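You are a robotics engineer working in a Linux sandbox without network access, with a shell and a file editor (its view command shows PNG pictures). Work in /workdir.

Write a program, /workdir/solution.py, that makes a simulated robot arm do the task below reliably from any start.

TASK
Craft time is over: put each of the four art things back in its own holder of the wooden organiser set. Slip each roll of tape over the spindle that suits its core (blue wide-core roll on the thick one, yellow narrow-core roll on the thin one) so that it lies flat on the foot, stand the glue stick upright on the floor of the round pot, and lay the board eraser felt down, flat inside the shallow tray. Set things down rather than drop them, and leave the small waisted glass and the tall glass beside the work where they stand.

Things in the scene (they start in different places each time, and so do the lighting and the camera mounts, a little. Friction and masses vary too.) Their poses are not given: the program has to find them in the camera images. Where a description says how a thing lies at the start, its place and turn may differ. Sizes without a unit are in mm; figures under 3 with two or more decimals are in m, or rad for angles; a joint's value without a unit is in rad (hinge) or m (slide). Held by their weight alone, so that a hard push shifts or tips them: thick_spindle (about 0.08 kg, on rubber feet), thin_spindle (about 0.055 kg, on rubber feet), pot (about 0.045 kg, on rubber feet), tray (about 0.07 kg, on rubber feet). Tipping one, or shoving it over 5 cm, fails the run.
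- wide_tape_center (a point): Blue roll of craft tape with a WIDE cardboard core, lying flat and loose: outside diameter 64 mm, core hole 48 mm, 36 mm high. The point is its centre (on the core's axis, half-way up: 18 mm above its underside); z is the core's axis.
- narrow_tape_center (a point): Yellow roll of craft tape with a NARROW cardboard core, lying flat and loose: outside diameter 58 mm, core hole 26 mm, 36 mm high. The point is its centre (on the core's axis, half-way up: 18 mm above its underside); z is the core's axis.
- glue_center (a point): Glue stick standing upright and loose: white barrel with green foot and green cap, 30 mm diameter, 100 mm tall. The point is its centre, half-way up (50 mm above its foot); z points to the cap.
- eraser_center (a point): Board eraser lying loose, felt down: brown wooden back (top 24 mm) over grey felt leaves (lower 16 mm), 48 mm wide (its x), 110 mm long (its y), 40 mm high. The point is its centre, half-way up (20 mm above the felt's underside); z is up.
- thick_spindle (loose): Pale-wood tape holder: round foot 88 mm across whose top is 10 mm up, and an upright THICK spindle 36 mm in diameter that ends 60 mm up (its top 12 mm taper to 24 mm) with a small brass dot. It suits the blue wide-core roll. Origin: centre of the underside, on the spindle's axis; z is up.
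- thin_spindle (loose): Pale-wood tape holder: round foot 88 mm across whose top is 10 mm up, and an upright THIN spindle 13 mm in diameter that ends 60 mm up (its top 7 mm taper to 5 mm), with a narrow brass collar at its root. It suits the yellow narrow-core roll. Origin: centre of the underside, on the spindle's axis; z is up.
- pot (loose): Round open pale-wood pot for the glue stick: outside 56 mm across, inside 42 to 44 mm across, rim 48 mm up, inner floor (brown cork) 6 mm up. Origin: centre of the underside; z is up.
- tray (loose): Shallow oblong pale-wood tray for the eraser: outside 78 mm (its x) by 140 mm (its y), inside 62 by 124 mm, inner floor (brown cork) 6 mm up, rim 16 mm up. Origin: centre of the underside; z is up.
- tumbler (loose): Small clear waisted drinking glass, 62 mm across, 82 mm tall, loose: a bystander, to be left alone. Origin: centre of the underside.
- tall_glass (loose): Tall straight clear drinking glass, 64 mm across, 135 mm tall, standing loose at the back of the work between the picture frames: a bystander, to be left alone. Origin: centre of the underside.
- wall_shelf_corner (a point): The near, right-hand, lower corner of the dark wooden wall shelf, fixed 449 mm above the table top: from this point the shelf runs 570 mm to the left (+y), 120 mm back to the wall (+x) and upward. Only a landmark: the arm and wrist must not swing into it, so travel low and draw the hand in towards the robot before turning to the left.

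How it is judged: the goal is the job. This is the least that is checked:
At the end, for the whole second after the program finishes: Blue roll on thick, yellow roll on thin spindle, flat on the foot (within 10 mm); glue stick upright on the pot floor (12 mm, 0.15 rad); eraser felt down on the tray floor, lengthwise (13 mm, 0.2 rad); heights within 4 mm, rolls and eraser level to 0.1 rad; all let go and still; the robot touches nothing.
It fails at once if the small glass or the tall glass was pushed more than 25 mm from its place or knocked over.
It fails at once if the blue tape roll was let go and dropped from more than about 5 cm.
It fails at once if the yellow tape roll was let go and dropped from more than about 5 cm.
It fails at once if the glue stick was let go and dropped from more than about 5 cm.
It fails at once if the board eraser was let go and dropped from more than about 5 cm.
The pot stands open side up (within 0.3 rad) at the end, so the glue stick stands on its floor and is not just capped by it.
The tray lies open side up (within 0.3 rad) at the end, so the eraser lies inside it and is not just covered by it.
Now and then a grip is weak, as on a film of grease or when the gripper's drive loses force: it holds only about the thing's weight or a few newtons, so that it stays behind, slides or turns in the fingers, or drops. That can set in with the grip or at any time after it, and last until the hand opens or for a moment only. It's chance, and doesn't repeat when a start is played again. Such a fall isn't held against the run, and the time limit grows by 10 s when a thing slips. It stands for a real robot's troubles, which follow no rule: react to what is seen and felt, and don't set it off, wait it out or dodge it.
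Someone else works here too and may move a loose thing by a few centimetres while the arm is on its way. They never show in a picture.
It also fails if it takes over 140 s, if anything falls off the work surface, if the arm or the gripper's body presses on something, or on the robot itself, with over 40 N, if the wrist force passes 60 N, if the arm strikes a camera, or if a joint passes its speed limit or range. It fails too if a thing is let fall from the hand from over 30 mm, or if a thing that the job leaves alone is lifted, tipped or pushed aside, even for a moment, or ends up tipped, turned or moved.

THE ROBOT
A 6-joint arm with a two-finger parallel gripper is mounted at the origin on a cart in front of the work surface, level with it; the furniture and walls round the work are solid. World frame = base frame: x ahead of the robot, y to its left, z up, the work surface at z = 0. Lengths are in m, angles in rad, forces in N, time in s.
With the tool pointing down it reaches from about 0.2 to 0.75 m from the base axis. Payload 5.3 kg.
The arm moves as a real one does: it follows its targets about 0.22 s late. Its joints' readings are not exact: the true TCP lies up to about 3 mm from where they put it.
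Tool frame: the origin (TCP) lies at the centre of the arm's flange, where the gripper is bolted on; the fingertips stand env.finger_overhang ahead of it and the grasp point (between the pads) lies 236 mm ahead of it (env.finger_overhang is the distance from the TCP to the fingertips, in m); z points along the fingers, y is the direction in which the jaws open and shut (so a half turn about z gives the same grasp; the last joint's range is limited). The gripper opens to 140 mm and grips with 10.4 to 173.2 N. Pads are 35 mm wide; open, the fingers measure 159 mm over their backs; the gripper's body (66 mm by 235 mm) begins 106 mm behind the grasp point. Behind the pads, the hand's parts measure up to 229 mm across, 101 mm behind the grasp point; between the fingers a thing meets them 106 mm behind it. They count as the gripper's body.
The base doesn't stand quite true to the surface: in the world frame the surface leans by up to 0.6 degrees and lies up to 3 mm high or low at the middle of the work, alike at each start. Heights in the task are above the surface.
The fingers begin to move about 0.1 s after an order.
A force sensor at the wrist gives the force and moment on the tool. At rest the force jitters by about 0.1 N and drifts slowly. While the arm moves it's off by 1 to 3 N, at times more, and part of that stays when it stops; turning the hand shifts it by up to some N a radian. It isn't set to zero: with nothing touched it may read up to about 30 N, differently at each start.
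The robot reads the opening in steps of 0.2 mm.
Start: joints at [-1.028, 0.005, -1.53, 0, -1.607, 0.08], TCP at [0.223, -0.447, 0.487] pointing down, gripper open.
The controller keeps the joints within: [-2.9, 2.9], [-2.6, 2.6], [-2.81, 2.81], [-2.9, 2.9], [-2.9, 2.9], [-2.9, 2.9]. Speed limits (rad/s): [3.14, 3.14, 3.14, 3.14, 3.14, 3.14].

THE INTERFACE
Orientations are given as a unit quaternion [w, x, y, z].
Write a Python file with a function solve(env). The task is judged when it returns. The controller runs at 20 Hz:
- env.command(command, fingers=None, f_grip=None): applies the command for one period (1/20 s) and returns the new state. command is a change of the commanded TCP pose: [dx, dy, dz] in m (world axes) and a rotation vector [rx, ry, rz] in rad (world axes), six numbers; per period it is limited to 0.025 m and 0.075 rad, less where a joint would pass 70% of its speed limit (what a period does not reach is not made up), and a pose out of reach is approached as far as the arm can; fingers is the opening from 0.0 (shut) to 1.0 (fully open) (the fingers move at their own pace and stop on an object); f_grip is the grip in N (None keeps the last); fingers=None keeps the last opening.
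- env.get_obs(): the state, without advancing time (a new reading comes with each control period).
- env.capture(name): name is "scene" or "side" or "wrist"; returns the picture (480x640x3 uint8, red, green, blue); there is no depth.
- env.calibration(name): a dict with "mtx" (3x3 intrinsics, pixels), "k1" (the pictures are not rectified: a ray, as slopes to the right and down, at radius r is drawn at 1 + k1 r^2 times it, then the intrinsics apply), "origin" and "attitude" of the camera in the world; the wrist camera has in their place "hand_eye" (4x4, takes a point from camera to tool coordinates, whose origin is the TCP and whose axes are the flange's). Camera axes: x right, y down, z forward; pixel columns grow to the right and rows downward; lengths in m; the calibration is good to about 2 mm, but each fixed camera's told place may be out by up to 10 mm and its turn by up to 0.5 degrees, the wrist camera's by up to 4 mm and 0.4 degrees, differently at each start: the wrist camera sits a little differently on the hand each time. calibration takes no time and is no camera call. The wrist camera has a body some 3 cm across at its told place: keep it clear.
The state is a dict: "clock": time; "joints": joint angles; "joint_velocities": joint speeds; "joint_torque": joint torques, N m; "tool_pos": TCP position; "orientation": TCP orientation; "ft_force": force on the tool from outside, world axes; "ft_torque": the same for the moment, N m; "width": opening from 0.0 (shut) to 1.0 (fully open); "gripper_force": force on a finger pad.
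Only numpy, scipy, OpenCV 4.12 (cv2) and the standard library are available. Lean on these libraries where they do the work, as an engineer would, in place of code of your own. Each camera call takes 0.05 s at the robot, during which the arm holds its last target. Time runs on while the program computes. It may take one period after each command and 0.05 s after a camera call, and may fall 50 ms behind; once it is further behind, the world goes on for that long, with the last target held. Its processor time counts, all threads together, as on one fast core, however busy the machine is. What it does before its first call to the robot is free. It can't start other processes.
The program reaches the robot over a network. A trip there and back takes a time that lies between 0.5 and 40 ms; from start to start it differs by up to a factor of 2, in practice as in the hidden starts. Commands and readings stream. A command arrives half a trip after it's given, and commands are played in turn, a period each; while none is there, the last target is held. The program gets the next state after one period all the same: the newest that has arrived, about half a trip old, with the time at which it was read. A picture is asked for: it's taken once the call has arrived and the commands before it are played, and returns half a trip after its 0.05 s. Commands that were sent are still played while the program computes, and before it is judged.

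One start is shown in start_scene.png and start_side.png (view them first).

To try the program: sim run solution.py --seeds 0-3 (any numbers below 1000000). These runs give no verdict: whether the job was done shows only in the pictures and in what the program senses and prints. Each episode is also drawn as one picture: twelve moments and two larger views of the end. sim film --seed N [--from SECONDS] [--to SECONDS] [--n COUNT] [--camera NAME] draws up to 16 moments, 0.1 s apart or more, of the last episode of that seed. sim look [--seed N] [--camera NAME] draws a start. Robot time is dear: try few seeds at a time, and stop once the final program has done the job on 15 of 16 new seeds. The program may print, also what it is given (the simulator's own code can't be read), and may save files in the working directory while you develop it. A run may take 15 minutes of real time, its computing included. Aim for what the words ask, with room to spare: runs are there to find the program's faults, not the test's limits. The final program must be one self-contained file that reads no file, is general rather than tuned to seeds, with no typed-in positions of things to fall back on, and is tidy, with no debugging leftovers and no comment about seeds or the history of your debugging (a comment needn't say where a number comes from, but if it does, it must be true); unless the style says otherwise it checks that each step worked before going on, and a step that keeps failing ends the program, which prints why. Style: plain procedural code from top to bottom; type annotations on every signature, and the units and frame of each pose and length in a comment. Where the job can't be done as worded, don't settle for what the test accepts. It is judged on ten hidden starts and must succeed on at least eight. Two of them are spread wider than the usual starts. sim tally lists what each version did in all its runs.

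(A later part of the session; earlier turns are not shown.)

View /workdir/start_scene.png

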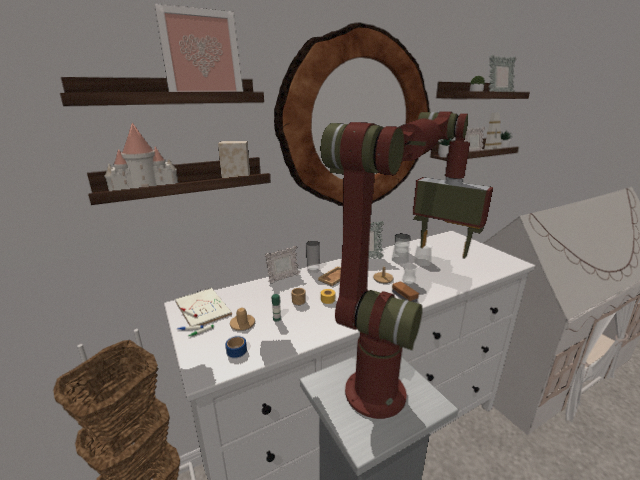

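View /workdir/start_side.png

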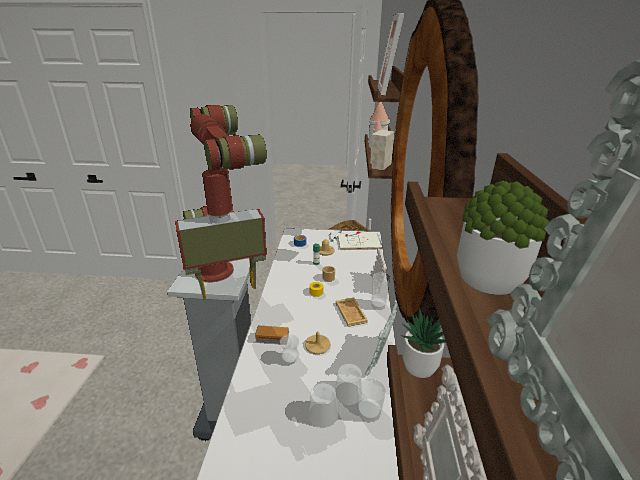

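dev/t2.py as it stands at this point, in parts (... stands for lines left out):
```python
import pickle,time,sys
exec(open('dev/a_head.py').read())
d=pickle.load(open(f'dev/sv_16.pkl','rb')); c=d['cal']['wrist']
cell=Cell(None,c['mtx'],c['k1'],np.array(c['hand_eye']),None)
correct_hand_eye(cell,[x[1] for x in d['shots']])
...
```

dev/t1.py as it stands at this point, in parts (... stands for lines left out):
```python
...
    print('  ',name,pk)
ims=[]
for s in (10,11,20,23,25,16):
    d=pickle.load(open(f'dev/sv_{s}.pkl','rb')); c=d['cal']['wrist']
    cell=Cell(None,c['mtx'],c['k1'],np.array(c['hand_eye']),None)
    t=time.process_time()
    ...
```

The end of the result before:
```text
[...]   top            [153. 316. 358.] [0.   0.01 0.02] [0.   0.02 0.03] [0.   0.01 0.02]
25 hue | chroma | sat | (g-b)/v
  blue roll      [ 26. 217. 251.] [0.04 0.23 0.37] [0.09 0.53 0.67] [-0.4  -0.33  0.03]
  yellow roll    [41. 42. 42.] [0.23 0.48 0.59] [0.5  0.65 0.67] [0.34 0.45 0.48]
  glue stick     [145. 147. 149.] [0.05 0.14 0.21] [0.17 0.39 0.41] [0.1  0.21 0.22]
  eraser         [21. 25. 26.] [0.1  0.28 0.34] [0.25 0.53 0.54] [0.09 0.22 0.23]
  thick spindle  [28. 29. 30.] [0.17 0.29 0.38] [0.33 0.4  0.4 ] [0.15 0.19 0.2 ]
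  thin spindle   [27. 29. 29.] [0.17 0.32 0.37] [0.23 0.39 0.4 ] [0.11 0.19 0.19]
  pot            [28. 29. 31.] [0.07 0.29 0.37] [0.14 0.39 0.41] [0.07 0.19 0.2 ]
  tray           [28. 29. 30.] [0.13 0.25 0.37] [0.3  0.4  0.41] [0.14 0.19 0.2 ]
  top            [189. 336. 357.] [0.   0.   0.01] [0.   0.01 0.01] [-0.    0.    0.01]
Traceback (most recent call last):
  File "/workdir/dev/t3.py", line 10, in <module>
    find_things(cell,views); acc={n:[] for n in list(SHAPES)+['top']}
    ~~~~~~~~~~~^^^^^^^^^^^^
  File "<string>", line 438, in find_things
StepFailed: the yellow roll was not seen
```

```bash
cd /workdir; cat > dev/t2.py <<'E'
import pickle,time,sys
exec(open('dev/a_head.py').read())
np.set_printoptions(precision=2,suppress=True,linewidth=170)
d=pickle.load(open(f'dev/sv_16.pkl','rb')); c=d['cal']['wrist']
cell=Cell(None,c['mtx'],c['k1'],np.array(c['hand_eye']),None)
for i,pts in ((6,[(252,215),(275,187),(275,238),(277,192),(523,140),(474,135),(535,150),(628,80),(300,260),(380,170)]),(5,[(297,390),(315,365)]),(4,[(478,255),(520,170),(560,205),(370,297),(343,320)]),(2,[(260,215),(240,190),(360,130),(280,160),(390,160),(440,200)])):
    o,im=d['shots'][i]; v=make_view(cell,im,o)
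    g=v.grey; b=g-v.tints['yellow']; r=g-v.tints['green']; h,sa,va=cv2.split(cv2.cvtColor(cv2.merge([r,g,b]),cv2.COLOR_RGB2HSV)); F=np.dstack([h,sa*va,sa,va,(g-b)/va])
    for p in pts: print(i,p,im[p[1],p[0]],F[p[1],p[0]])
    if i==2:
        m=F[150:230,215:300].reshape(-1,5); m=m[m[:,1]>.1]; print(np.percentile(m,[3,25,50,75,97],axis=0))
mn=np.min([x[1].min(2) for x in d['shots']],0); cv2.imwrite('m.png',np.vstack([np.hstack([x[1][...,::-1] for x in d['shots'][i:i+3]]) for i in (1,7)]))
E
python3 dev/t2.py
```

View /workdir/m.png

```text
6 (252, 215) [187 151  76] [40.84  0.53  0.59  0.9   0.4 ]
6 (275, 187) [158 129  71] [40.22  0.41  0.54  0.75  0.37]
6 (275, 238) [130 107  59] [40.41  0.34  0.55  0.63  0.37]
6 (277, 192) [190 154  79] [40.75  0.53  0.58  0.92  0.4 ]
6 (523, 140) [80 73 66] [30.85  0.07  0.18  0.39  0.09]
6 (474, 135) [82 75 68] [30.67  0.07  0.17  0.4   0.09]
6 (535, 150) [163 136 105] [32.5   0.27  0.35  0.77  0.19]
6 (628, 80) [57 60 68] [223.73   0.05   0.16   0.33  -0.12]
6 (300, 260) [119 117 114] [45.07  0.02  0.04  0.57  0.03]
6 (380, 170) [193 191 186] [44.02  0.03  0.03  0.93  0.02]
5 (297, 390) [125 101  54] [40.64  0.36  0.57  0.64  0.38]
5 (315, 365) [102  85  55] [39.27  0.24  0.46  0.52  0.3 ]
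4 (478, 255) [53 55 60] [224.14   0.04   0.12   0.36  -0.09]
4 (520, 170) [166 143 106] [37.4   0.35  0.36  0.98  0.22]
4 (560, 205) [159 132  98] [33.94  0.36  0.38  0.94  0.21]
4 (370, 297) [132 110  85] [32.43  0.27  0.35  0.76  0.19]
4 (343, 320) [93 81 69] [31.83  0.14  0.24  0.56  0.13]
2 (260, 215) [168 149 108] [41.22  0.35  0.35  0.98  0.24]
2 (240, 190) [125 104  77] [33.83  0.28  0.38  0.74  0.21]
2 (360, 130) [167 142 105] [36.27  0.36  0.37  0.98  0.22]
2 (280, 160) [167 140 103] [34.53  0.37  0.38  0.98  0.22]
2 (390, 160) [167 143 104] [37.22  0.36  0.37  0.98  0.23]
2 (440, 200) [143 101  74] [23.45  0.4   0.48  0.83  0.19]
[[32.18  0.12  0.19  0.48  0.1 ]
 [33.36  0.29  0.36  0.87  0.21]
 [34.05  0.36  0.38  0.96  0.22]
 [36.63  0.37  0.39  0.98  0.23]
 [41.26  0.39  0.4   0.98  0.24]]
```

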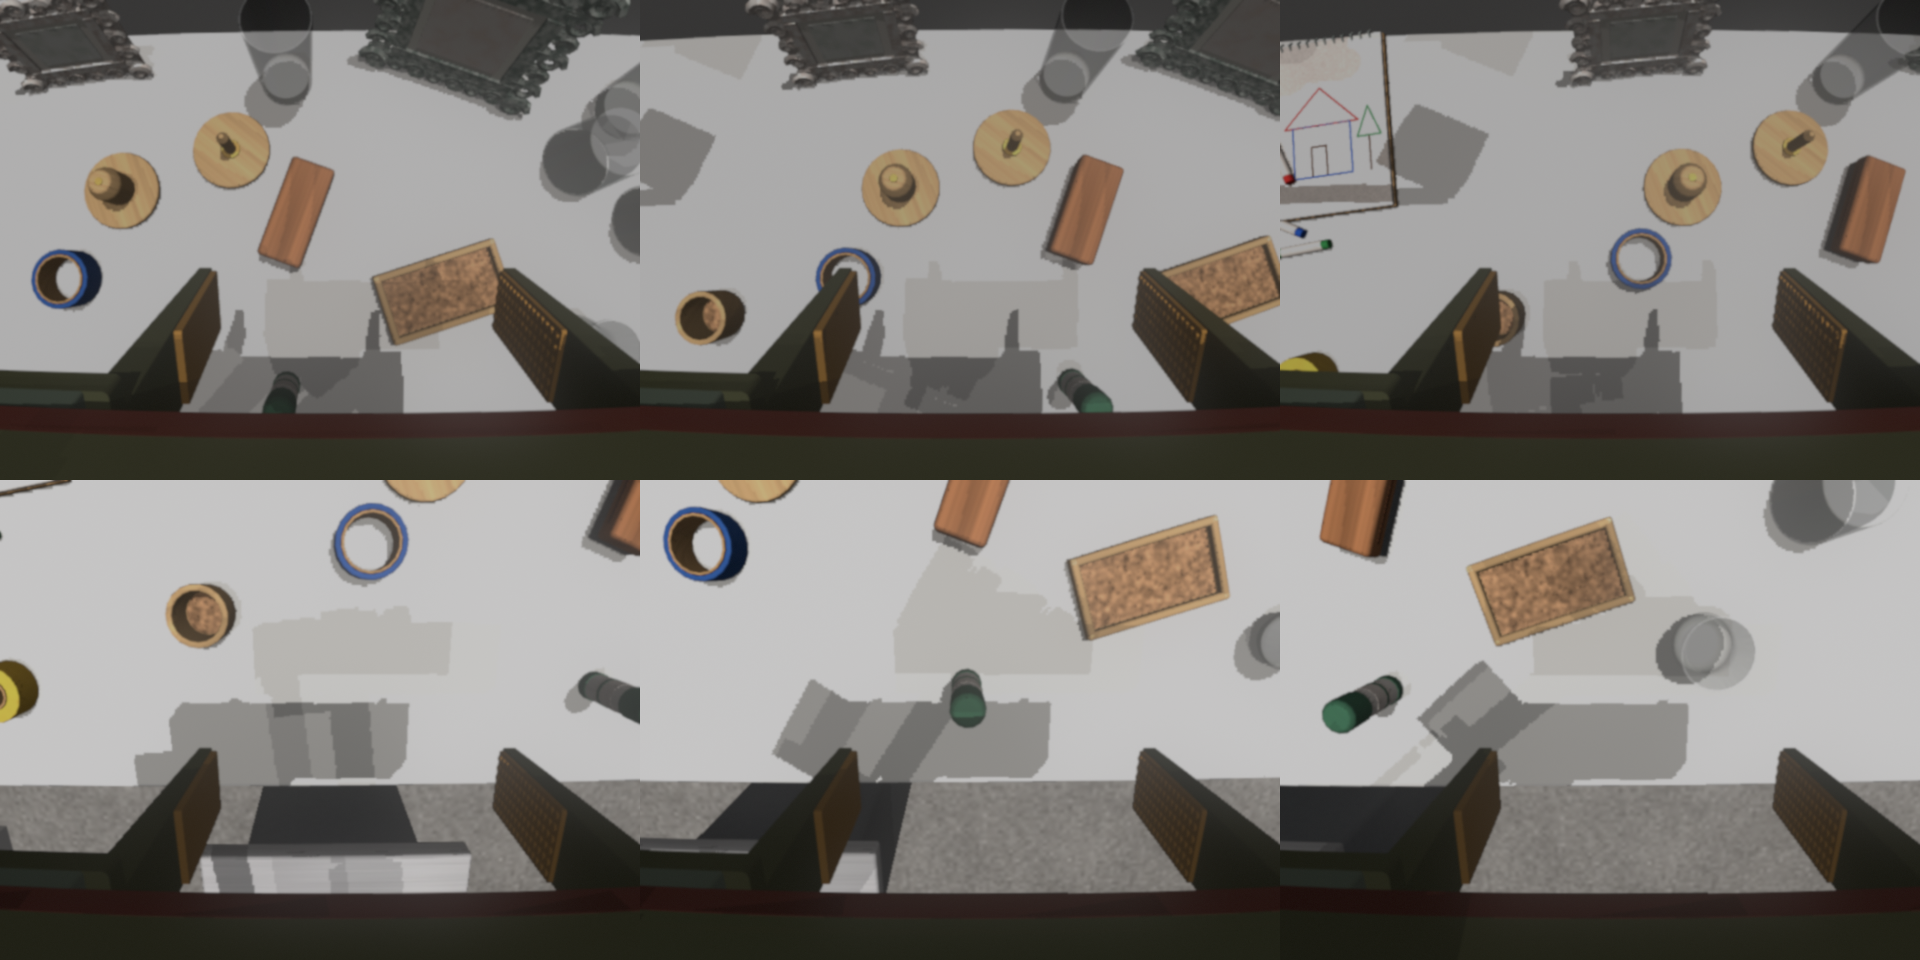

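```bash
cd /workdir; python3 - <<'E'
s=open('dev/a_head.py').read()
def rep(a,b):
    global s
    assert a in s,a
    s=s.replace(a,b)
i=s.index("    coloured = saturation"); j=s.index("    tints = {")
s=s[:i]+'''    coloured = saturation * value > 0.10 * (value + 0.05)
    warm = coloured & (hue > 12) & (hue < 60)
    overlit_wood = (saturation < 0.45) & (value > 0.85)
    masks = {"wood": warm, "yellow": warm & (hue > 37.5) & ~overlit_wood,
             "green": coloured & (hue > 125) & (hue < 175), "blue": coloured & (hue > 200) & (hue < 245)}
'''+s[j:]
rep('''    tool = measured_pose(state)
    masks = {colour: (mask & (hidden == 0)).astype(np.float32) for colour, mask in masks.items()}
''','''    tool = measured_pose(state)
    masks = {colour: cv2.medianBlur((mask & (hidden == 0)).astype(np.float32), 3) for colour, mask in masks.items()}
''')
rep('''    """A shape fitted to a view, and the shares of its outline that agree and disagree."""
    pose: Array
    hits: float
    misses: float
''','''    """A shape at a pose in a view, and what the view shows along its outline."""
    pose: Array
    hits: float                                 # share of the outline where its colour ends
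    merged: float                               # share with its colour on both sides
    misses: float                               # share in plain sight with neither
    vividness: float                            # mean tint just inside, relative to the brightness


@dataclass
class Plan:
    """How to take a thing and put it in its holder."""
    cost: float                                 # s, with penalties for tight spots
    gap: float                                  # m, least clearance of the hand
    pick: Array                                 # the hand that takes the thing
    span: float                                 # m, the thing's size between the pads
    place_yaw: float                            # rad, the hand's yaw at the holder
''')
rep('''def find_edges(view: View, colour: str, pixels: Array, normals: Array, reach: int) -> tuple[Array, Array]:
    """Offset (px) along each normal to the nearest place within reach (px) where a colour ends,
    NaN if there is none, and whether the picture could have shown an edge at the pixel."""''','''def find_edges(view: View, colour: str, pixels: Array, normals: Array, reach: int) -> Array:
    """Offset (px) along each normal to the nearest place within reach (px) where a colour ends,
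    or NaN if there is none."""''')
rep('''    near = slice(reach, reach + 7)
    telling = ~hidden[:, near].any(axis=1) & ~inside[:, near].all(axis=1)
    return np.where(ends.any(axis=1), offsets, np.nan), telling
''','''    return np.where(ends.any(axis=1), offsets, np.nan)
''')
i=s.index("    offsets, telling = find_edges"); j=s.index("def fit(")
s=s[:i]+'''    colour, pixels = SHAPES[name].colour, project(cell, view.camera, points)
    hit = np.abs(find_edges(view, colour, pixels, normals, 4)) < 2.0
    lines = pixels[:, None] + normals[:, None] * np.arange(-4, 5)[:, None]
    rest = ~hit & (sample(view.hidden, lines, 1.0) < 0.01).all(axis=1)
    merged = rest & (sample(view.masks[colour], lines)[:, 1:] > 0.5).all(axis=1)
    vividness = sample(view.tints[colour], lines[:, :1]) / (sample(view.grey, lines[:, :1]) + 0.05)
    return Sighting(pose, hit.mean(), merged.mean(), (rest & ~merged).mean(), vividness.mean())


'''+s[j:]
rep("offsets, _ = find_edges","offsets = find_edges")
rep('''def is_clear_sighting(sighting: Sighting, least_hits: float = 0.55) -> bool:
    """Whether enough of an outline was found, and little of it was missing."""
    return sighting.hits >= least_hits and sighting.misses <= 0.25 * sighting.hits
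''','''def is_clear(sighting: Sighting, least_hits: float = 0.5) -> bool:
    """Whether enough of an outline was found, and little of it was missing."""
    return sighting.hits >= least_hits and sighting.misses + 0.5 * sighting.merged <= 0.35 * sighting.hits
''')
rep("return sighting.hits - sighting.misses\n","return sighting.hits - sighting.misses + sighting.vividness\n")
i=s.index("    tracks: dict[str, list[tuple[View, Sighting]]] = {}"); j=s.index("    thickness = [")
s=s[:i]+'''    tracks: dict[str, list[tuple[View, Sighting]]] = {}
    taken: list[Array] = []
    for name in SHAPES:
        found = [(view, fit_resting(cell, view, name, guess))
                 for view in views for guess in blob_poses(cell, view, name)]
        found = [(view, sighting) for view, sighting in found
                 if is_clear(sighting) and all(distance(sighting.pose, pose) > 0.03 for pose in taken)]
        if not found:
            raise StepFailed(f"the {name} was not seen")
        found.sort(key=lambda pair: -merit(pair[1]))
        best = found[0][1].pose
        taken += [sighting.pose for _, sighting in found if distance(sighting.pose, best) < 0.06]
        tracks[name] = [pair for pair in found if distance(pair[1].pose, best) < 0.008]

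'''+s[j:]
rep("0.010, BOTTOM[name])","0.013, 0.026)")
rep('''    for name, (radius, height) in GLASSES.items():
        votes = ring_votes(cell, views, grid, height, radius - 0.001)
        votes += 0.5 * cv2.dilate(ring_votes(cell, views, grid, 0.013, 0.026), np.ones((3, 3)))
''','''    bottoms = cv2.dilate(ring_votes(cell, views, grid, 0.013, 0.026), np.ones((3, 3)))
    for name, (radius, height) in GLASSES.items():
        votes = ring_votes(cell, views, grid, height, radius - 0.001) + 0.5 * bottoms
''')
rep('''{"small glass": (0.031, 0.082), "tall glass": (0.032, 0.135)}''','''{"tall glass": (0.032, 0.135), "small glass": (0.031, 0.082)}''')
rep("        DEBUG(name, votes, grid)\n","")
rep("if votes[best] < 0.25:","if votes[best] < 0.35:")
rep('''    held: str | None = None
''','''    placed: set[str] = field(default_factory=set)
    opening: float = FULL_OPENING               # m, between the pads
    held: str | None = None
''')
rep("GRIP_FORCE = 20.0               # N\n","""GRIP_FORCE = 20.0               # N
FINGER_ROOM = 0.011             # m between each pad and a thing on the way down
SPEED = 0.38                    # m/s with an empty hand
CARRY_SPEED = 0.28              # m/s
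TURN_LEVER = 0.32               # m: a turn of 1 rad is paced like a move of this length
ACCELERATION = 1.2              # m/s^2
MAX_TWIST = 2.6                 # rad between the hand's yaw and the arm's heading (last joint)
WRIST_BEHIND = 0.18             # m along tool z, from the wrist joint to the flange
SHOULDER = np.array([0.0, 0.0, 0.25])   # m, world
ARM_LENGTH = 0.85               # m from shoulder to wrist, short of the stretched arm
SAFE_GAP = 0.022                # m of clearance that the hand keeps wherever it can
ATTEMPTS = 4                    # at each thing
""")
open('dev/a_head.py','w').write(s)
E
cat > dev/b_tail.py <<'E'


# ---------------------------------------------------------------------------------- clearance
def thing_solid(name: str, pose: Array) -> Array:
    """The solid that encloses a thing at a pose."""
    shape = SHAPES[name]
    if abs(pose[2, 2]) > 0.9:
        centre = transform(pose, np.array([0, 0, shape.height / 2]))
        return np.array([*centre[:2], heading(pose), *shape.half, shape.radius, 0, centre[2] + shape.height / 2])
    points = transform(pose, prism_points(shape, (0, shape.height)))
    centre, size, angle = cv2.minAreaRect(points[:, :2].astype(np.float32))
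    return np.array([*centre, np.radians(angle), size[0] / 2, size[1] / 2, 0, 0, points[:, 2].max()])


def obstacles(cell: Cell, without: tuple[str | None, ...]) -> Array:
    """The solids of the furniture, the glasses and all things but the named ones."""
    solids = [*FURNITURE, *cell.glasses]
    for name, pose in cell.poses.items():
        if name in without:
            continue
        solids.append(thing_solid(name, pose))
        if name in SPINDLE_RADIUS:
            solids.append(solids[-1].copy())
            solids[-1][5], solids[-2][7] = SPINDLE_RADIUS[name], pose[2, 3] + SEAT[name]
    return np.array(solids)


def hand_points(cell: Cell, opening: float) -> Array:
    """Points (m, tool frame) on the wrist, the camera and the gripper at an opening (m)."""
    gap, eye = opening / 2, cell.hand_eye[:3, 3]
    parts = [prism_points(Shape("", (0, 0), 0.045, 0, ()), (-0.10, -0.05))[::2],
             prism_points(Shape("", (0, 0), 0.080, 0, ()), (-0.22, -0.14))[::2],
             box_points(eye - 0.017, eye + 0.017, 0.034),
             box_points((-0.033, -0.1175, 0.0), (0.033, 0.1175, 0.09), 0.045),
             box_points((-0.033, -0.1175, 0.13), (0.033, 0.1175, 0.13), 0.017)]
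    for side in (-1, 1):
        parts.append(box_points((-0.018, side * gap, 0.15), (0.018, side * (gap + 0.011), 0.248), 0.018))
        parts.append(box_points((-0.026, side * gap, 0.135), (0.026, side * (gap + 0.045), 0.135), 0.026))
    return np.vstack(parts)


def loaded_points(cell: Cell) -> Array:
    """Points (m, tool frame) on the hand as it is now and on what it holds."""
    points = hand_points(cell, cell.opening)
    if cell.held is None:
        return points
    shape = SHAPES[cell.held]
    half = np.array(shape.half) + shape.radius
    body = (prism_points(shape, np.linspace(0, shape.height, 3)) if is_round(cell.held)
            else box_points((*-half, 0), (*half, shape.height), 0.02))
    return np.vstack([points, transform(cell.grip, body)])


def clearances(hands: Array, points: Array, solids: Array) -> Array:
    """For each hand, the least distance (m, up to 0.05) from points (m, tool frame) to the solids;
    negative where the arm cannot reach."""
    tools = np.array([tool_pose(hand) for hand in hands])
    world = points @ tools[:, :3, :3].transpose(0, 2, 1) + tools[:, None, :3, 3]
    low, high = world.min(axis=(0, 1)) - 0.05, world.max(axis=(0, 1)) + 0.05
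    turn = np.abs(np.sin(solids[:, 2:3]))
    extent = solids[:, 3:5] + turn * solids[:, 4:2:-1] + solids[:, 5:6]
    near = (np.all((solids[:, :2] + extent > low[:2]) & (solids[:, :2] - extent < high[:2]), axis=1)
            & (solids[:, 7] > low[2]) & (solids[:, 6] < high[2]))
    gaps = np.minimum(solid_gaps(world, solids[near]).min(axis=1), 0.05)
    wrists = tools[:, :3, 3] - WRIST_BEHIND * tools[:, :3, 2]
    in_reach = (np.linalg.norm(wrists - SHOULDER, axis=1) < ARM_LENGTH) & (np.linalg.norm(wrists[:, :2], axis=1) > 0.2)
    return np.where(in_reach, gaps, -0.02)


def crowding(gaps: Any) -> Any:
    """What clearances (m) below SAFE_GAP cost, as the time (s) worth spending to avoid them."""
    return 2.0 * (np.maximum(SAFE_GAP - gaps, 0) / 0.01) ** 2 + 20.0 * (gaps < 0.002)


# ---------------------------------------------------------------------------------- motion
def raised(hand: Array, up: float, back: float = 0.0) -> Array:
    """Hands moved up and back, against their heading (m)."""
    moved = hand.copy()
    moved[..., 0] -= back * np.cos(hand[..., 3])
    moved[..., 1] -= back * np.sin(hand[..., 3])
    moved[..., 2] += up
    return moved


def path_length(start: Array, goal: Array) -> float:
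    """Length (m) of a straight move between two hands, turns included."""
    shift = np.linalg.norm(tool_pose(goal)[:3, 3] - tool_pose(start)[:3, 3])
    return float(np.hypot(shift, TURN_LEVER * np.linalg.norm(goal[3:] - start[3:])))


def send(cell: Cell, start: Array, goal: Array) -> dict:
    """Command for one period the change between two poses of the tool."""
    turn = Rotation.from_matrix(goal[:3, :3] @ start[:3, :3].T).as_rotvec()
    return cell.env.command(np.r_[goal[:3, 3] - start[:3, 3], turn])


def wait(cell: Cell, seconds: float) -> dict:
    """Hold the commanded pose for a time (s) and return the last state."""
    for _ in range(round(seconds / PERIOD)):
        state = cell.env.command(np.zeros(6))
    return state


def settle(cell: Cell) -> None:
    """Wait until the arm is still, and make up any motion that the controller cut short."""
    for _ in range(4):
        state = wait(cell, 0.25)
        for _ in range(20):
            if np.abs(state["joint_velocities"]).max() < 0.02:
                break
            state = wait(cell, PERIOD)
        now, goal = measured_pose(state), tool_pose(cell.hand)
        if np.abs(now - goal)[:3, 3].max() < 0.003 and np.abs(now - goal)[:3, :3].max() < 0.01:
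            return
        send(cell, now, goal)
    raise StepFailed("the arm did not reach its pose")


def wrist_force(state: dict) -> Array:
    """The force on the tool (N, tool frame), where the sensor's offset stays put."""
    return measured_pose(state)[:3, :3].T @ state["ft_force"]


def follow(cell: Cell, hands: Array, force_limit: float) -> bool:
    """Command one hand per period. If the wrist force changes by more than a limit (N), stay where
    that was felt and return True."""
    rest = wrist_force(cell.env.get_obs())
    sent = [cell.hand]
    for hand in hands:
        state = send(cell, tool_pose(cell.hand), tool_pose(hand))
        cell.hand = hand
        sent.append(hand)
        if cell.held and state["width"] * FULL_OPENING < cell.opening - 0.012:
            cell.poses[cell.held], name, cell.held = measured_pose(state) @ cell.grip, cell.held, None
            raise StepFailed(f"the {name} slipped out of the fingers")
        if np.linalg.norm(wrist_force(state) - rest) > force_limit:
            recent = sent[:-12:-1]
            felt_at = min(recent, key=lambda past: np.linalg.norm(tool_pose(past)[:3, 3] - state["tool_pos"]))
            for back in np.linspace(hand, felt_at, 2 + int(path_length(hand, felt_at) / 0.02))[1:]:
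                send(cell, tool_pose(cell.hand), tool_pose(back))
                cell.hand = back
            return True
    return False


def ramp(start: Array, goal: Array, speed: float) -> Array:
    """One hand per period along a straight move that starts and ends gently; speed in m/s."""
    length = path_length(start, goal)
    cruise = max(1, int(np.ceil(length / speed / PERIOD)), int(np.ceil(np.sqrt(length / ACCELERATION) / PERIOD)))
    blend = max(1, int(np.ceil(length / (cruise * PERIOD) / ACCELERATION / PERIOD)))
    shares = np.cumsum(np.convolve(np.ones(cruise), np.ones(blend))) / (cruise * blend)
    return start + shares[:, None] * (goal - start)


def move(cell: Cell, goal: Array, speed: float) -> None:
    """Move straight to a hand at a speed (m/s), where nothing should be in the way."""
    if follow(cell, ramp(cell.hand, goal, speed), 15.0):
        raise StepFailed("the hand ran into something")


def travel(cell: Cell, goal: Array) -> None:
    """Go to a hand, or to the lowest free one above it, by a low and quick route that is clear."""
    points, solids = loaded_points(cell), obstacles(cell, (cell.held,))
    speed = CARRY_SPEED if cell.held else SPEED
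    lifts = np.arange(0, 0.2, 0.02)             # m
    above = np.array([raised(goal, lift) for lift in lifts])
    goal = above[np.argmin(crowding(clearances(above, points, solids) + 0.01) + 10 * lifts)]

    routes = [[goal]]
    for lift in lifts:
        level = max(cell.hand[2], goal[2]) + lift
        first, last = raised(cell.hand, level - cell.hand[2]), raised(goal, level - goal[2])
        drawn_in = [np.r_[min(hand[0], 0.5), hand[1:]] for hand in (first, last)]
        routes += [[first, last, goal], [first, *drawn_in, last, goal]]
    best_cost, best_route = np.inf, routes[0]
    for route in routes:
        legs = list(zip([cell.hand, *route], route))
        cost = sum(path_length(*leg) / speed + 0.3 for leg in legs if path_length(*leg) > 1e-4)
        if cost >= best_cost:
            continue
        level_legs = legs[1:-1] or legs
        hands = np.vstack([np.linspace(*leg, 2 + int(path_length(*leg) / 0.025)) for leg in level_legs])
        cost += crowding(clearances(hands, points, solids).min())
        if cost < best_cost:
            best_cost, best_route = cost, route
    if best_cost > 30:
        raise StepFailed("there is no clear way for the hand")
    for corner in best_route:
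        if path_length(cell.hand, corner) > 1e-4:
            move(cell, corner, speed)


def set_opening(cell: Cell, opening: float) -> None:
    """Order the fingers to an opening (m)."""
    cell.opening = min(opening, FULL_OPENING)
    cell.env.command(np.zeros(6), fingers=cell.opening / FULL_OPENING, f_grip=GRIP_FORCE)


# ---------------------------------------------------------------------------------- looking
def look(cell: Cell) -> View:
    """Let the arm settle and take a wrist picture."""
    settle(cell)
    picture = cell.env.capture("wrist")
    return make_view(cell, picture, cell.env.get_obs())


def survey(cell: Cell) -> None:
    """Sweep the wrist camera over the dresser and find everything on it."""
    set_opening(cell, FULL_OPENING)
    shots = []
    for hand in SWEEP:
        move(cell, hand, SPEED)
        settle(cell)
        shots.append((cell.env.capture("wrist"), cell.env.get_obs()))
    correct_hand_eye(cell, [picture for picture, _ in shots])
    views = [make_view(cell, *shot) for shot in shots]
    find_things(cell, views)
    find_glasses(cell, views)


def track(cell: Cell, view: View) -> dict[str, Sighting]:
    """Update the poses of the loose things that a view shows clearly, and return their sightings."""
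    if cell.held:
        shape = SHAPES[cell.held]
        hidden = view.hidden.copy()
        paint_out(cell, hidden, transform(cell.grip, prism_points(shape, (0, shape.height))), 4)
        view = View(view.tool, view.camera, view.grey, view.masks, view.tints, hidden)
    seen = {}
    for name, pose in cell.poses.items():
        pixel = project(cell, view.camera, pose[:3, 3])
        if name == cell.held or name in cell.placed or np.any(np.abs(pixel - [320, 200]) > [340, 260]):
            continue
        guesses = [pose]
        if abs(pose[2, 2]) > 0.9:
            guesses += [guess for guess in blob_poses(cell, view, name) if distance(guess, pose) < 0.06]
        sightings = [fit_resting(cell, view, name, guess) for guess in guesses]
        sightings = [s for s in sightings if is_clear(s, 0.4) and distance(s.pose, pose) < 0.06]
        if sightings:
            seen[name] = max(sightings, key=merit)
            cell.poses[name] = seen[name].pose
    return seen


def lying_poses(cell: Cell, name: str, blob: Array) -> list[Array]:
    """Poses of a thing on its side, turned every way, with its main band at a blob's pose."""
    shape = SHAPES[name]
    tipped = np.array([[0, 0, 1, -np.mean(shape.bands[0])], [0, 1, 0, 0],
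                       [-1, 0, 0, shape.half[0] + shape.radius], [0, 0, 0, 1]])
    return [make_pose(blob[:3, 3], heading(blob) + turn) @ tipped for turn in np.arange(12) * np.pi / 6]


def search(cell: Cell, name: str) -> None:
    """Find a thing again, standing or on its side, starting where it was last known."""
    last = cell.poses.pop(name)
    near = np.array([np.clip(last[0, 3] - 0.02, 0.36, 0.5), last[1, 3], 0.22, 0.0, 0.2])
    try:
        set_opening(cell, FULL_OPENING)
        for hand in [near, raised(near, 0.02, 0.08), *sorted(SWEEP, key=lambda h: abs(h[1] - near[1]))]:
            travel(cell, hand)
            view = look(cell)
            track(cell, view)
            guesses = blob_poses(cell, view, name)
            guesses += [pose for guess in guesses for pose in lying_poses(cell, name, guess)]
            sightings = [fit_resting(cell, view, name, guess) for guess in guesses]
            sightings = [s for s in sightings if is_clear(s, 0.6)]
            if sightings:
                last = max(sightings, key=merit).pose
                return
        raise StepFailed(f"the {name} could not be found again")
    finally:
        cell.poses[name] = last


# ---------------------------------------------------------------------------------- planning
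def allowed_yaws(position: Array, yaw: float, step: float) -> Array:
    """Those of yaw plus whole steps (rad) that the last joint allows at a position (m, world)."""
    yaws = yaw + step * np.arange(-round(3 * np.pi / step), round(3 * np.pi / step) + 1)
    arm_heading = np.arctan2(position[1], position[0]) + 0.08
    return yaws[np.abs(yaws - arm_heading) < MAX_TWIST]


def grasps(name: str, pose: Array) -> list[tuple[Array, float, float]]:
    """Ways to take a thing at a pose: hands that all hold it alike, the span (m) between the pads,
    and a penalty (s) for being awkward."""
    shape = SHAPES[name]
    width, length = 2 * (np.array(shape.half) + shape.radius)
    ways = []
    if abs(pose[2, 2]) < 0.9:       # on its side: a quarter turn about the jaw axis stands it up
        point = transform(pose, np.array([0, 0, GRIP_HEIGHTS[name][-1] + 0.006]))
        point[2] += 0.009
        for turn, pitch in ((0.0, 0.85), (np.pi, -0.7)):
            yaws = allowed_yaws(point, np.arctan2(-pose[1, 2], -pose[0, 2]) + turn, 2 * np.pi)
            ways.append((np.array([[*point, yaw, pitch] for yaw in yaws]), length, 0.0))
        return [way for way in ways if len(way[0])]
    step = np.pi / 12 if is_round(name) else np.pi
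    for rank, height in enumerate(GRIP_HEIGHTS[name]):
        for pitch in (0.0, 0.25, 0.5):
            point = pose[:3, 3] + [0, 0, height + 0.008 * np.sin(pitch)]
            turns = [(0.0, length)] if is_round(name) else [(0.0, length), (np.pi / 2, width)]
            for turn, span in turns:
                yaws = allowed_yaws(point, heading(pose) + turn, step)
                ways.append((np.array([[*point, yaw, pitch] for yaw in yaws]), span,
                             1.0 * rank + 3.0 * pitch + 1.5 * (span > 0.1)))
    return ways


def seat_pose(cell: Cell, name: str) -> Array:
    """Pose of a thing when it sits in its holder."""
    return cell.poses[HOLDER_OF[name]] @ make_pose([0, 0, SEAT[HOLDER_OF[name]]])


def hand_for(name: str, grip: Array, pose: Array, yaw: float) -> Array:
    """The hand, with a yaw (rad) as near as can be, that brings a thing held with a grip
    (4x4, thing frame to tool frame) to an upright pose."""
    hand = np.array([0, 0, 0, yaw, np.arctan2(grip[0, 2], -grip[2, 2])])
    if not is_round(name):
        hand[3] += (heading(pose) - heading(tool_pose(hand) @ grip) + np.pi / 2) % np.pi - np.pi / 2
    hand[:3] = pose[:3, 3] - (tool_pose(hand) @ grip)[:3, 3]
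    return hand


def column_gaps(hands: Array, points: Array, solids: Array, back: float) -> Array:
    """For each hand, the least clearance (m) there, straight above, and above and back by a length (m)."""
    walls = solids[solids[:, 7] > 0.5]
    return np.min([clearances(hands, points, solids), clearances(raised(hands, 0.10), points, walls),
                   clearances(raised(hands, 0.10, back), points, walls)], axis=0)


def plan_for(cell: Cell, name: str) -> Plan:
    """The quickest way to take a thing and put it away that leaves the hand room at both ends."""
    pose, seat = cell.poses[name], seat_pose(cell, name)
    in_holder = distance(pose, seat) < 0.03
    at_pick = obstacles(cell, (name, HOLDER_OF[name]) if in_holder else (name,))
    at_place = obstacles(cell, (name, HOLDER_OF[name]))
    best = Plan(np.inf, 0.0, cell.hand, 0.0, 0.0)
    for picks, span, penalty in sorted(grasps(name, pose), key=lambda way: way[2]):
        if penalty >= best.cost:
            break
        grip = np.linalg.inv(tool_pose(picks[0])) @ pose
        yaws = allowed_yaws(seat[:3, 3], hand_for(name, grip, seat, 0.0)[3], np.pi / 12 if is_round(name) else np.pi)
        places = np.array([hand_for(name, grip, seat, yaw) for yaw in yaws])
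        pick_gaps = column_gaps(picks, hand_points(cell, span + 2 * FINGER_ROOM), at_pick, 0.0)
        place_gaps = column_gaps(places, hand_points(cell, span + FINGER_ROOM), at_place, STAND_BACK)
        turning = np.abs(picks[:, 3:4] - cell.hand[3]) + np.abs(picks[:, 3:4] - places[:, 3]) + 0.5 * np.abs(places[:, 3])
        costs = penalty + crowding(pick_gaps)[:, None] + crowding(place_gaps) + 0.5 * turning
        i, j = np.unravel_index(costs.argmin(), costs.shape)
        if costs[i, j] < best.cost:
            best = Plan(costs[i, j], min(pick_gaps[i], place_gaps[j]), picks[i], span, places[j, 3])
    return best


# ---------------------------------------------------------------------------------- the job
def approach(cell: Cell, name: str) -> tuple[Plan, Array]:
    """Bring the open fingers to just above a thing, following it if it was moved; return the plan
    and the hand that takes it."""
    for _ in range(3):
        plan, planned = plan_for(cell, name), cell.poses[name]
        if plan.gap < 0.002:
            raise StepFailed(f"there is no room for the hand at the {name} or at its holder")
        pick, top = plan.pick, thing_solid(name, planned)[7]
        set_opening(cell, max(plan.span + 2 * FINGER_ROOM, 0.075))
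        for height in (0.07, 0.03):             # m, of the grasp point above the thing
            travel(cell, raised(pick, top + height - pick[2]))
            if name not in track(cell, look(cell)):
                raise StepFailed(f"the {name} is not where it was")
            pose = cell.poses[name]
            change = make_pose(pose[:3, 3]) @ make_pose(-planned[:3, 3])
            turn = 0.0
            if not is_round(name) or abs(pose[2, 2]) < 0.9:
                turn = (np.arctan2(*pose[1::-1, 1]) - np.arctan2(*planned[1::-1, 1]) + np.pi / 2) % np.pi - np.pi / 2
                change = make_pose(pose[:3, 3], turn) @ make_pose(-planned[:3, 3])
            pick = np.r_[transform(change, plan.pick[:3]), plan.pick[3] + turn, plan.pick[4]]
            if distance(pose, planned) > 0.008 or abs(turn) > 0.1:
                break
        else:
            return plan, pick
    raise StepFailed(f"the {name} keeps moving")


def take(cell: Cell, name: str) -> Plan:
    """Grip a thing, measure how it lies in the hand and lift it; return the plan that was used."""
    plan, pick = approach(cell, name)
    set_opening(cell, plan.span + 2 * FINGER_ROOM)
    move(cell, raised(pick, cell.hand[2] - pick[2]), 0.1)
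    if follow(cell, np.vstack([ramp(cell.hand, pick, 0.08), [pick] * 4]), 6.0):
        raise StepFailed(f"the fingers met something on the way down to the {name}")
    settle(cell)
    for opening in np.arange(cell.opening, plan.span - 0.004, -0.004):
        set_opening(cell, opening)
    set_opening(cell, 0.0)
    cell.opening = wait(cell, 0.35)["width"] * FULL_OPENING
    if abs(cell.opening - plan.span) > 0.006:
        raise StepFailed(f"the fingers did not close on the {name}")

    view = look(cell)
    grip = np.linalg.inv(view.tool) @ cell.poses[name]
    grip[1, 3] = 0.0
    forward, sideways = make_pose([0, 0, 0], pick[3])[:3, :2].T
    freedoms = np.array([[*(0.005 * forward), 0, 0, 0], [*(0.0005 * sideways), 0, 0, 0], [0, 0, 0, 0, 0, 0.01]])
    sighting = fit(cell, view, name, view.tool @ grip, freedoms, (8, 4, 3))
    if not is_clear(sighting, 0.2):
        raise StepFailed(f"the {name} is not seen between the fingers")
    cell.held, cell.grip = name, np.linalg.inv(view.tool) @ sighting.pose
    move(cell, raised(pick, 0.025), 0.12)
    check_grip(cell, look(cell))
    return plan


def check_grip(cell: Cell, view: View) -> None:
    """Make sure that the held thing still lies in the hand as it did."""
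    name, expected = cell.held, view.tool @ cell.grip
    forward, jaws = make_pose([0, 0, 0], cell.hand[3])[:3, :2].T
    freedoms = np.array([[*(0.004 * forward), 0, 0, 0], [0, 0, 0.01, 0, 0, 0], [0, 0, 0, *(0.05 * jaws)]])
    sighting = fit(cell, view, name, expected, freedoms, (20, 12, 6, 3))
    points, _ = colour_outline(cell, view, name, expected)
    moved = transform(sighting.pose @ np.linalg.inv(expected), points)
    drift = np.linalg.norm(project(cell, view.camera, moved) - project(cell, view.camera, points), axis=1).mean()
    unmoved = rate(cell, view, name, expected)
    if unmoved.misses > 0.1 and (drift > 2.0 or sighting.misses > 0.15):
        cell.grip = np.linalg.inv(view.tool) @ sighting.pose
        raise StepFailed(f"the {name} slid in the fingers")


def lower(cell: Cell, goal: Array) -> float:
    """Lower the held thing until it is felt to stand, creeping near the hand where that is expected;
    return how far above that hand (m) the descent ended."""
    near = raised(goal, 0.005)
    creep = np.linspace(near, raised(goal, -0.006), 26)
    if not follow(cell, ramp(cell.hand, near, 0.07), 5.0):
        follow(cell, np.vstack([creep, [creep[-1]] * 4]), 3.0)
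    wait(cell, 0.25)
    return float(cell.hand[2] - goal[2])


def let_go(cell: Cell) -> None:
    """Open the fingers a little and rise clear of the thing that they held."""
    name, cell.held = cell.held, None
    cell.poses[name] = measured_pose(cell.env.get_obs()) @ cell.grip
    set_opening(cell, cell.opening + FINGER_ROOM)
    wait(cell, 0.3)
    top = thing_solid(name, cell.poses[name])[7]
    move(cell, raised(cell.hand, top + 0.045 - cell.hand[2]), 0.15)


def carry_to_holder(cell: Cell, name: str, yaw: float) -> Array:
    """Carry the held thing to just above its holder, with the hand at about a yaw (rad), following
    the holder if it was moved; return the hand that seats the thing."""
    holder = HOLDER_OF[name]
    above = SHAPES[holder].height - SEAT[holder] + 0.015        # m, from the seat to clear of the holder
    for _ in range(3):
        expected = cell.poses[holder]
        travel(cell, raised(hand_for(name, cell.grip, seat_pose(cell, name), yaw), above + 0.015, STAND_BACK))
        view = look(cell)
        check_grip(cell, view)
        if holder not in track(cell, view):
            raise StepFailed(f"the {holder} is not where it was")
        if distance(cell.poses[holder], expected) > 0.008:
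            continue
        expected = cell.poses[holder]
        place = hand_for(name, cell.grip, seat_pose(cell, name), yaw)
        travel(cell, raised(place, above + 0.01))
        view = look(cell)
        check_grip(cell, view)
        track(cell, view)
        if distance(cell.poses[holder], expected) < 0.004:
            cell.poses[holder] = expected
            return place
    raise StepFailed(f"the {holder} keeps moving")


def is_seated(cell: Cell, view: View, name: str) -> bool:
    """Whether a view shows a thing in its holder."""
    track(cell, view)
    seat = seat_pose(cell, name)
    if name == "eraser":
        return True
    sighting = fit_resting(cell, view, name, seat)
    return is_clear(sighting, 0.4) and distance(sighting.pose, seat) < 0.008


def put_away(cell: Cell, name: str) -> None:
    """Take a thing, seat it in its holder and check that it is there."""
    plan = take(cell, name)
    place = carry_to_holder(cell, name, plan.place_yaw)
    if lower(cell, place) > 0.006:
        raise StepFailed(f"the {name} stopped short of its seat")
    let_go(cell)
    set_opening(cell, max(cell.opening, 0.11))
    cell.placed.add(name)
    if not is_seated(cell, look(cell), name):
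        cell.placed.remove(name)
        raise StepFailed(f"the {name} is not seen in its holder")


def set_down(cell: Cell) -> None:
    """Stand the held thing on the nearest free spot of the dresser top and let go."""
    name, solids = cell.held, obstacles(cell, (cell.held,))
    pose = tool_pose(cell.hand) @ cell.grip
    spots = pose[:2, 3] + np.mgrid[-0.14:0.15:0.02, -0.14:0.15:0.02].reshape(2, -1).T
    spots = spots[np.all((spots > TOP_MIN + 0.07) & (spots < TOP_MAX - 0.07), axis=1)]
    hands = np.array([hand_for(name, cell.grip, make_pose([*spot, top_z(cell, spot)], heading(pose)), cell.hand[3])
                      for spot in spots])
    costs = crowding(clearances(hands, loaded_points(cell), solids)) + 30 * np.linalg.norm(spots - pose[:2, 3], axis=1)
    goal = hands[costs.argmin()]
    travel(cell, raised(goal, 0.02))
    settle(cell)
    lower(cell, goal)
    let_go(cell)


def recover(cell: Cell, name: str) -> None:
    """After a failed step, empty the hand, rise and find the thing again."""
    wait(cell, 0.3)
    if cell.held:
        try:
            move(cell, raised(cell.hand, 0.01), 0.1)
            set_down(cell)
        except StepFailed as failure:
            if cell.held:
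                raise
            print(f"while setting it down, {failure}")
    set_opening(cell, cell.opening + FINGER_ROOM)
    wait(cell, 0.3)
    move(cell, raised(cell.hand, max(0.0, 0.13 - cell.hand[2])), 0.2)
    search(cell, name)


def solve(env: Any) -> None:
    """Put the four art things in their holders, or print why that could not be done."""
    camera, tool = env.calibration("wrist"), measured_pose(env.get_obs())
    hand = np.array([*transform(tool, np.array([0, 0, GRASP_REACH])), heading(tool), 0.0])
    cell = Cell(env, np.array(camera["mtx"]), camera["k1"], np.array(camera["hand_eye"]), hand)
    attempts = dict.fromkeys(HOLDER_OF, 0)
    try:
        survey(cell)
        while left := [name for name in HOLDER_OF if name not in cell.placed]:
            name = min(left, key=lambda thing: plan_for(cell, thing).cost
                       + np.linalg.norm(cell.poses[thing][:2, 3] - cell.hand[:2]) / SPEED)
            try:
                put_away(cell, name)
                print(f"the {name} is in its holder")
            except StepFailed as failure:
                attempts[name] += 1
                if attempts[name] == ATTEMPTS:
                    raise
                print(f"{failure}; trying again")
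                recover(cell, name)
    except StepFailed as failure:
        print(f"giving up: {failure}")
E
sed -i 's|^ATTEMPTS = 4 .*|STAND_BACK = 0.07               # m that a loaded hand stays back to see past what it holds\n&|' dev/a_head.py
cat dev/a_head.py dev/b_tail.py > solution.py
cat > dev/hook.py <<'E'

# ---- development recorder
import pickle as _pk, time as _tm, traceback as _tb
np.set_printoptions(precision=4,suppress=True,linewidth=170)
_solve=solve; _R={'shots':[],'log':[],'ev':[]}; _print=print
class _Env:
    def __init__(s,e): s.e=e
    def __getattr__(s,n): return getattr(s.e,n)
    def command(s,*a,**k):
        o=s.e.command(*a,**k); _R['log'].append(o); return o
    def capture(s,n):
        im=s.e.capture(n); _R['shots'].append((s.e.get_obs(),im)); return im
def _t(): return _R['log'][-1]['clock'] if _R['log'] else 0
def print(*a): _print('%5.1f #%d'%(_t(),len(_R['shots'])-1),*a)
def _ev(*a): _R['ev'].append('%5.1f #%d '%(_t(),len(_R['shots'])-1)+' '.join(map(str,a)))
def _fs(s): return '%s h%.2f g%.2f m%.2f'%((s.pose[:3,3]*1e3).round(1),s.hits,s.merged,s.misses)
def _wrap(n,after=None,before=None):
    f=globals()[n]
    def g(*a):
        if before: before(*a)
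        r=f(*a)
        if after: after(r,*a)
        return r
    globals()[n]=g
_wrap('survey',lambda r,c:(_R.update(he=c.hand_eye,plane=c.plane,poses=dict(c.poses),glasses=c.glasses),_ev('survey',c.plane,[g[:2] for g in c.glasses],{k:v[:2,3].round(3) for k,v in c.poses.items()})))
_wrap('approach',lambda r,c,n:(_ev('plan',n,r[0]),_R.setdefault('sum',[]).append('%s gap%.0f p%.2f'%(n[:4],r[0].gap*1e3,r[0].pick[4]))))
_wrap('track',lambda r,c,v:_ev('track',{k:_fs(s) for k,s in r.items()}))
_wrap('lower',lambda r,c,g:(_ev('lower',r),_R['sum'].append('dz%.1f'%(r*1e3))))
def _cg(c,v):
    _R.setdefault('grips',{})[len(_R['shots'])-1]=(c.held,c.grip.copy()); _ev('grip',c.held,(c.grip[:3,3]*1e3).round(1),_fs(rate(c,v,c.held,v.tool@c.grip)),'w%.1f'%(c.opening*1e3))
_wrap('check_grip',None,_cg)
def _seat(r,c,v,n):
    s=fit_resting(c,v,n,seat_pose(c,n)); _R.setdefault('seats',{})[len(_R['shots'])-1]=(n,seat_pose(c,n)); _ev('seated',n,r,_fs(s),distance(s.pose,seat_pose(c,n)))
    if n!='eraser': _R['sum'].append('off%.1f |'%(1e3*distance(s.pose,seat_pose(c,n))))
_wrap('is_seated',_seat)
_wrap('search',lambda r,c,n:print('  found',n,c.poses[n][:3,3],'up',c.poses[n][:3,2]))
def solve(env):
    _R['cal']={'wrist':env.calibration('wrist')}
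    try: _solve(_Env(env))
    except Exception: _print(_tb.format_exc())
    _print(' '.join(_R.get('sum',[])))
    _R['t']=_t()
    key=int(abs(env.calibration('side')['origin'][0])*1e7); _print('KEY',key)
    _pk.dump(_R,open('/workdir/dev/r_%d.pkl'%key,'wb'))
E
cat > dev/run.sh <<'E'
#!/bin/bash
cd /workdir; cat solution.py dev/hook.py > dev/traced.py
sim run dev/traced.py --seeds $1 > dev/out.txt 2>&1
python3 - <<'P'
import re,os
seed=None
for l in open('/workdir/dev/out.txt'):
    m=re.match(r'seed (\d+):',l)
    if m: seed=m.group(1)
    m=re.search(r'KEY (\d+)',l)
    if m: os.replace(f'/workdir/dev/r_{m.group(1)}.pkl',f'/workdir/dev/run_{seed}.pkl')
    elif 'printed:' not in l: print(l.rstrip().replace('(forces smoothed over 0.04 s; joint_speed as a share of its limit)',''))
P
E
chmod +x dev/run.sh
cat > dev/t1.py <<'E'
import pickle,time,sys
exec(open('solution.py').read())
np.set_printoptions(precision=3,suppress=True,linewidth=150)
for s in (10,11,20,23,25,16):
    d=pickle.load(open(f'dev/sv_{s}.pkl','rb')); c=d['cal']['wrist']
    cell=Cell(None,c['mtx'],c['k1'],np.array(c['hand_eye']),SWEEP[-1])
    correct_hand_eye(cell,[x[1] for x in d['shots']])
    views=[make_view(cell,im,o) for o,im in d['shots']]
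    find_things(cell,views); find_glasses(cell,views); print(s,[g[:2] for g in cell.glasses],cell.plane)
    print({n:[round(float(r.hits),2) for r in [fit_resting(cell,v,n,p) for v in views] if is_clear(r)] for n,p in cell.poses.items()})
    for n in HOLDER_OF:
        t=time.process_time(); p=plan_for(cell,n); print('  ',n,round(p.cost,1),round(p.gap,3),p.pick,p.span,round(p.place_yaw,2),round(time.process_time()-t,2))
E
python3 dev/t1.py
```

```text
10 [array([ 0.639, -0.065]), array([ 0.422, -0.545])] [-0.004  0.005 -0.   ]
{'blue roll': [0.99, 1.0, 0.74, 1.0, 1.0], 'yellow roll': [1.0, 1.0, 1.0, 1.0, 0.89], 'glue stick': [1.0, 0.9, 1.0, 0.56, 0.79], 'eraser': [0.64, 1.0, 1.0, 0.64], 'thick spindle': [1.0, 1.0, 1.0, 0.79], 'thin spindle': [0.76, 0.99, 1.0, 0.51, 1.0, 1.0], 'pot': [1.0, 1.0, 1.0, 1.0, 0.56], 'tray': [0.72, 1.0, 1.0, 1.0, 0.72, 0.51]}
   blue roll 1.3 0.018 [ 0.381 -0.277  0.021  0.26   0.25 ] 0.064 0.26 0.03
   yellow roll 0.8 0.026 [ 0.557  0.007  0.022 -0.002  0.25 ] 0.058 0.0 0.02
   glue stick 1.6 0.024 [ 0.521 -0.31   0.066 -0.113  0.5  ] 0.03 0.0 0.03
   eraser 1.9 0.037 [0.398 0.305 0.026 0.46  0.   ] 0.11 0.11 0.03
11 [array([ 0.714, -0.196]), array([ 0.416, -0.502])] [-0.007  0.008 -0.005]
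{'blue roll': [0.64, 1.0, 1.0, 1.0, 1.0], 'yellow roll': [1.0, 0.81, 1.0, 0.62, 1.0, 1.0, 0.97], 'glue stick': [1.0, 0.97, 1.0, 0.78], 'eraser': [0.99], 'thick spindle': [1.0, 1.0, 1.0, 0.78], 'thin spindle': [0.88, 1.0, 0.75, 0.85, 1.0], 'pot': [0.71, 1.0, 1.0, 1.0, 1.0], 'tray': [0.64, 0.9, 1.0, 1.0]}
   blue roll 1.5 0.047 [ 0.435  0.064  0.021 -0.003  0.5  ] 0.064 0.0 0.04
   yellow roll 0.1 0.022 [ 0.481 -0.223  0.019 -0.099  0.   ] 0.058 0.0 0.01
   glue stick 1.5 0.027 [ 0.532 -0.114  0.066  0.04   0.5  ] 0.03 0.0 0.03
   eraser 1.4 0.029 [0.313 0.368 0.022 0.512 0.   ] 0.048 -1.16 0.01
20 [array([ 0.714, -0.18 ]), array([ 0.42 , -0.549])] [-0.001 -0.002 -0.002]
{'blue roll': [1.0, 1.0], 'yellow roll': [1.0, 1.0, 0.53, 1.0, 1.0, 0.53], 'glue stick': [1.0, 0.96, 1.0, 1.0], 'eraser': [0.76, 1.0, 0.74, 1.0, 1.0], 'thick spindle': [1.0, 1.0, 1.0, 1.0, 0.58, 0.54], 'thin spindle': [1.0, 1.0, 1.0, 1.0, 0.71], 'pot': [1.0, 1.0, 1.0, 1.0, 0.57, 0.5], 'tray': [1.0, 1.0, 1.0, 0.6]}
   blue roll 0.0 0.022 [ 0.307  0.302  0.019 -0.005  0.   ] 0.064 0.0 0.01
   yellow roll 0.8 0.024 [ 0.406 -0.173  0.021 -0.016  0.25 ] 0.058 0.0 0.02
   glue stick 0.0 0.042 [ 0.552 -0.096  0.062  0.049  0.   ] 0.03 0.0 0.01
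   eraser 2.7 0.033 [ 0.484 -0.372  0.029  0.514  0.25 ] 0.11 0.13 0.04
23 [array([ 0.645, -0.069]), array([ 0.455, -0.516])] [-0.006  0.007 -0.002]
{'blue roll': [1.0, 1.0, 1.0, 1.0], 'yellow roll': [1.0, 0.78, 1.0, 1.0, 1.0], 'glue stick': [1.0, 1.0, 1.0, 1.0], 'eraser': [0.74, 0.97, 1.0, 0.68, 1.0, 1.0], 'thick spindle': [1.0, 1.0, 1.0, 0.54, 0.58], 'thin spindle': [1.0, 1.0, 1.0, 1.0, 0.65], 'pot': [1.0, 1.0, 1.0, 1.0], 'tray': [1.0, 1.0, 1.0, 1.0]}
   blue roll 1.3 0.022 [ 0.544 -0.062  0.021 -0.775  0.25 ] 0.064 -0.79 0.04
   yellow roll 2.4 0.013 [0.483 0.269 0.018 0.85  0.   ] 0.058 0.79 0.06
   glue stick 2.0 0.018 [ 0.384 -0.41   0.066  0.234  0.5  ] 0.03 0.26 0.04
   eraser 1.7 0.035 [ 0.443 -0.253  0.028 -0.546  0.25 ] 0.048 -1.2 0.02
25 [array([ 0.716, -0.194]), array([ 0.318, -0.605])] [-0.002  0.003 -0.   ]
{'blue roll': [1.0, 1.0, 1.0, 1.0, 0.6, 0.76, 1.0], 'yellow roll': [0.93], 'glue stick': [1.0, 0.92, 0.5, 0.88, 0.69], 'eraser': [0.51, 0.62, 1.0, 1.0], 'thick spindle': [1.0, 1.0, 1.0], 'thin spindle': [1.0, 0.51, 1.0, 1.0], 'pot': [1.0, 1.0, 1.0, 1.0, 0.53, 0.51], 'tray': [0.54, 1.0, 1.0, 1.0, 1.0]}
   blue roll 0.2 0.027 [ 0.509 -0.262  0.02  -0.292  0.   ] 0.064 -0.26 0.01
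   yellow roll 0.0 0.05 [0.332 0.39  0.019 0.037 0.   ] 0.058 0.0 0.01
   glue stick 0.2 0.019 [ 0.474 -0.026  0.063  0.01   0.   ] 0.03 0.0 0.01
   eraser 2.1 0.033 [ 0.358 -0.398  0.027 -0.44   0.   ] 0.11 0.28 0.03
16 [array([ 0.698, -0.263]), array([ 0.401, -0.579])] [-0.001 -0.001  0.001]
{'blue roll': [1.0, 0.61, 1.0, 0.68, 1.0, 1.0], 'yellow roll': [0.62, 1.0, 0.5], 'glue stick': [0.97], 'eraser': [1.0, 1.0, 0.99, 1.0, 0.53], 'thick spindle': [1.0, 1.0, 1.0, 1.0], 'thin spindle': [1.0, 1.0, 1.0, 1.0], 'pot': [1.0, 0.9, 0.99, 0.97], 'tray': [1.0, 0.81, 1.0, 1.0]}
   blue roll 0.1 0.02 [ 0.489 -0.027  0.02  -0.039  0.   ] 0.064 0.0 0.01
   yellow roll 0.8 0.022 [ 0.354  0.341  0.022 -0.042  0.25 ] 0.058 0.0 0.02
   glue stick 0.1 0.05 [ 0.353 -0.267  0.063 -0.084  0.   ] 0.03 0.0 0.01
   eraser 2.6 0.02 [ 0.54  -0.277  0.031 -0.347  0.5  ] 0.048 -1.26 0.04
```

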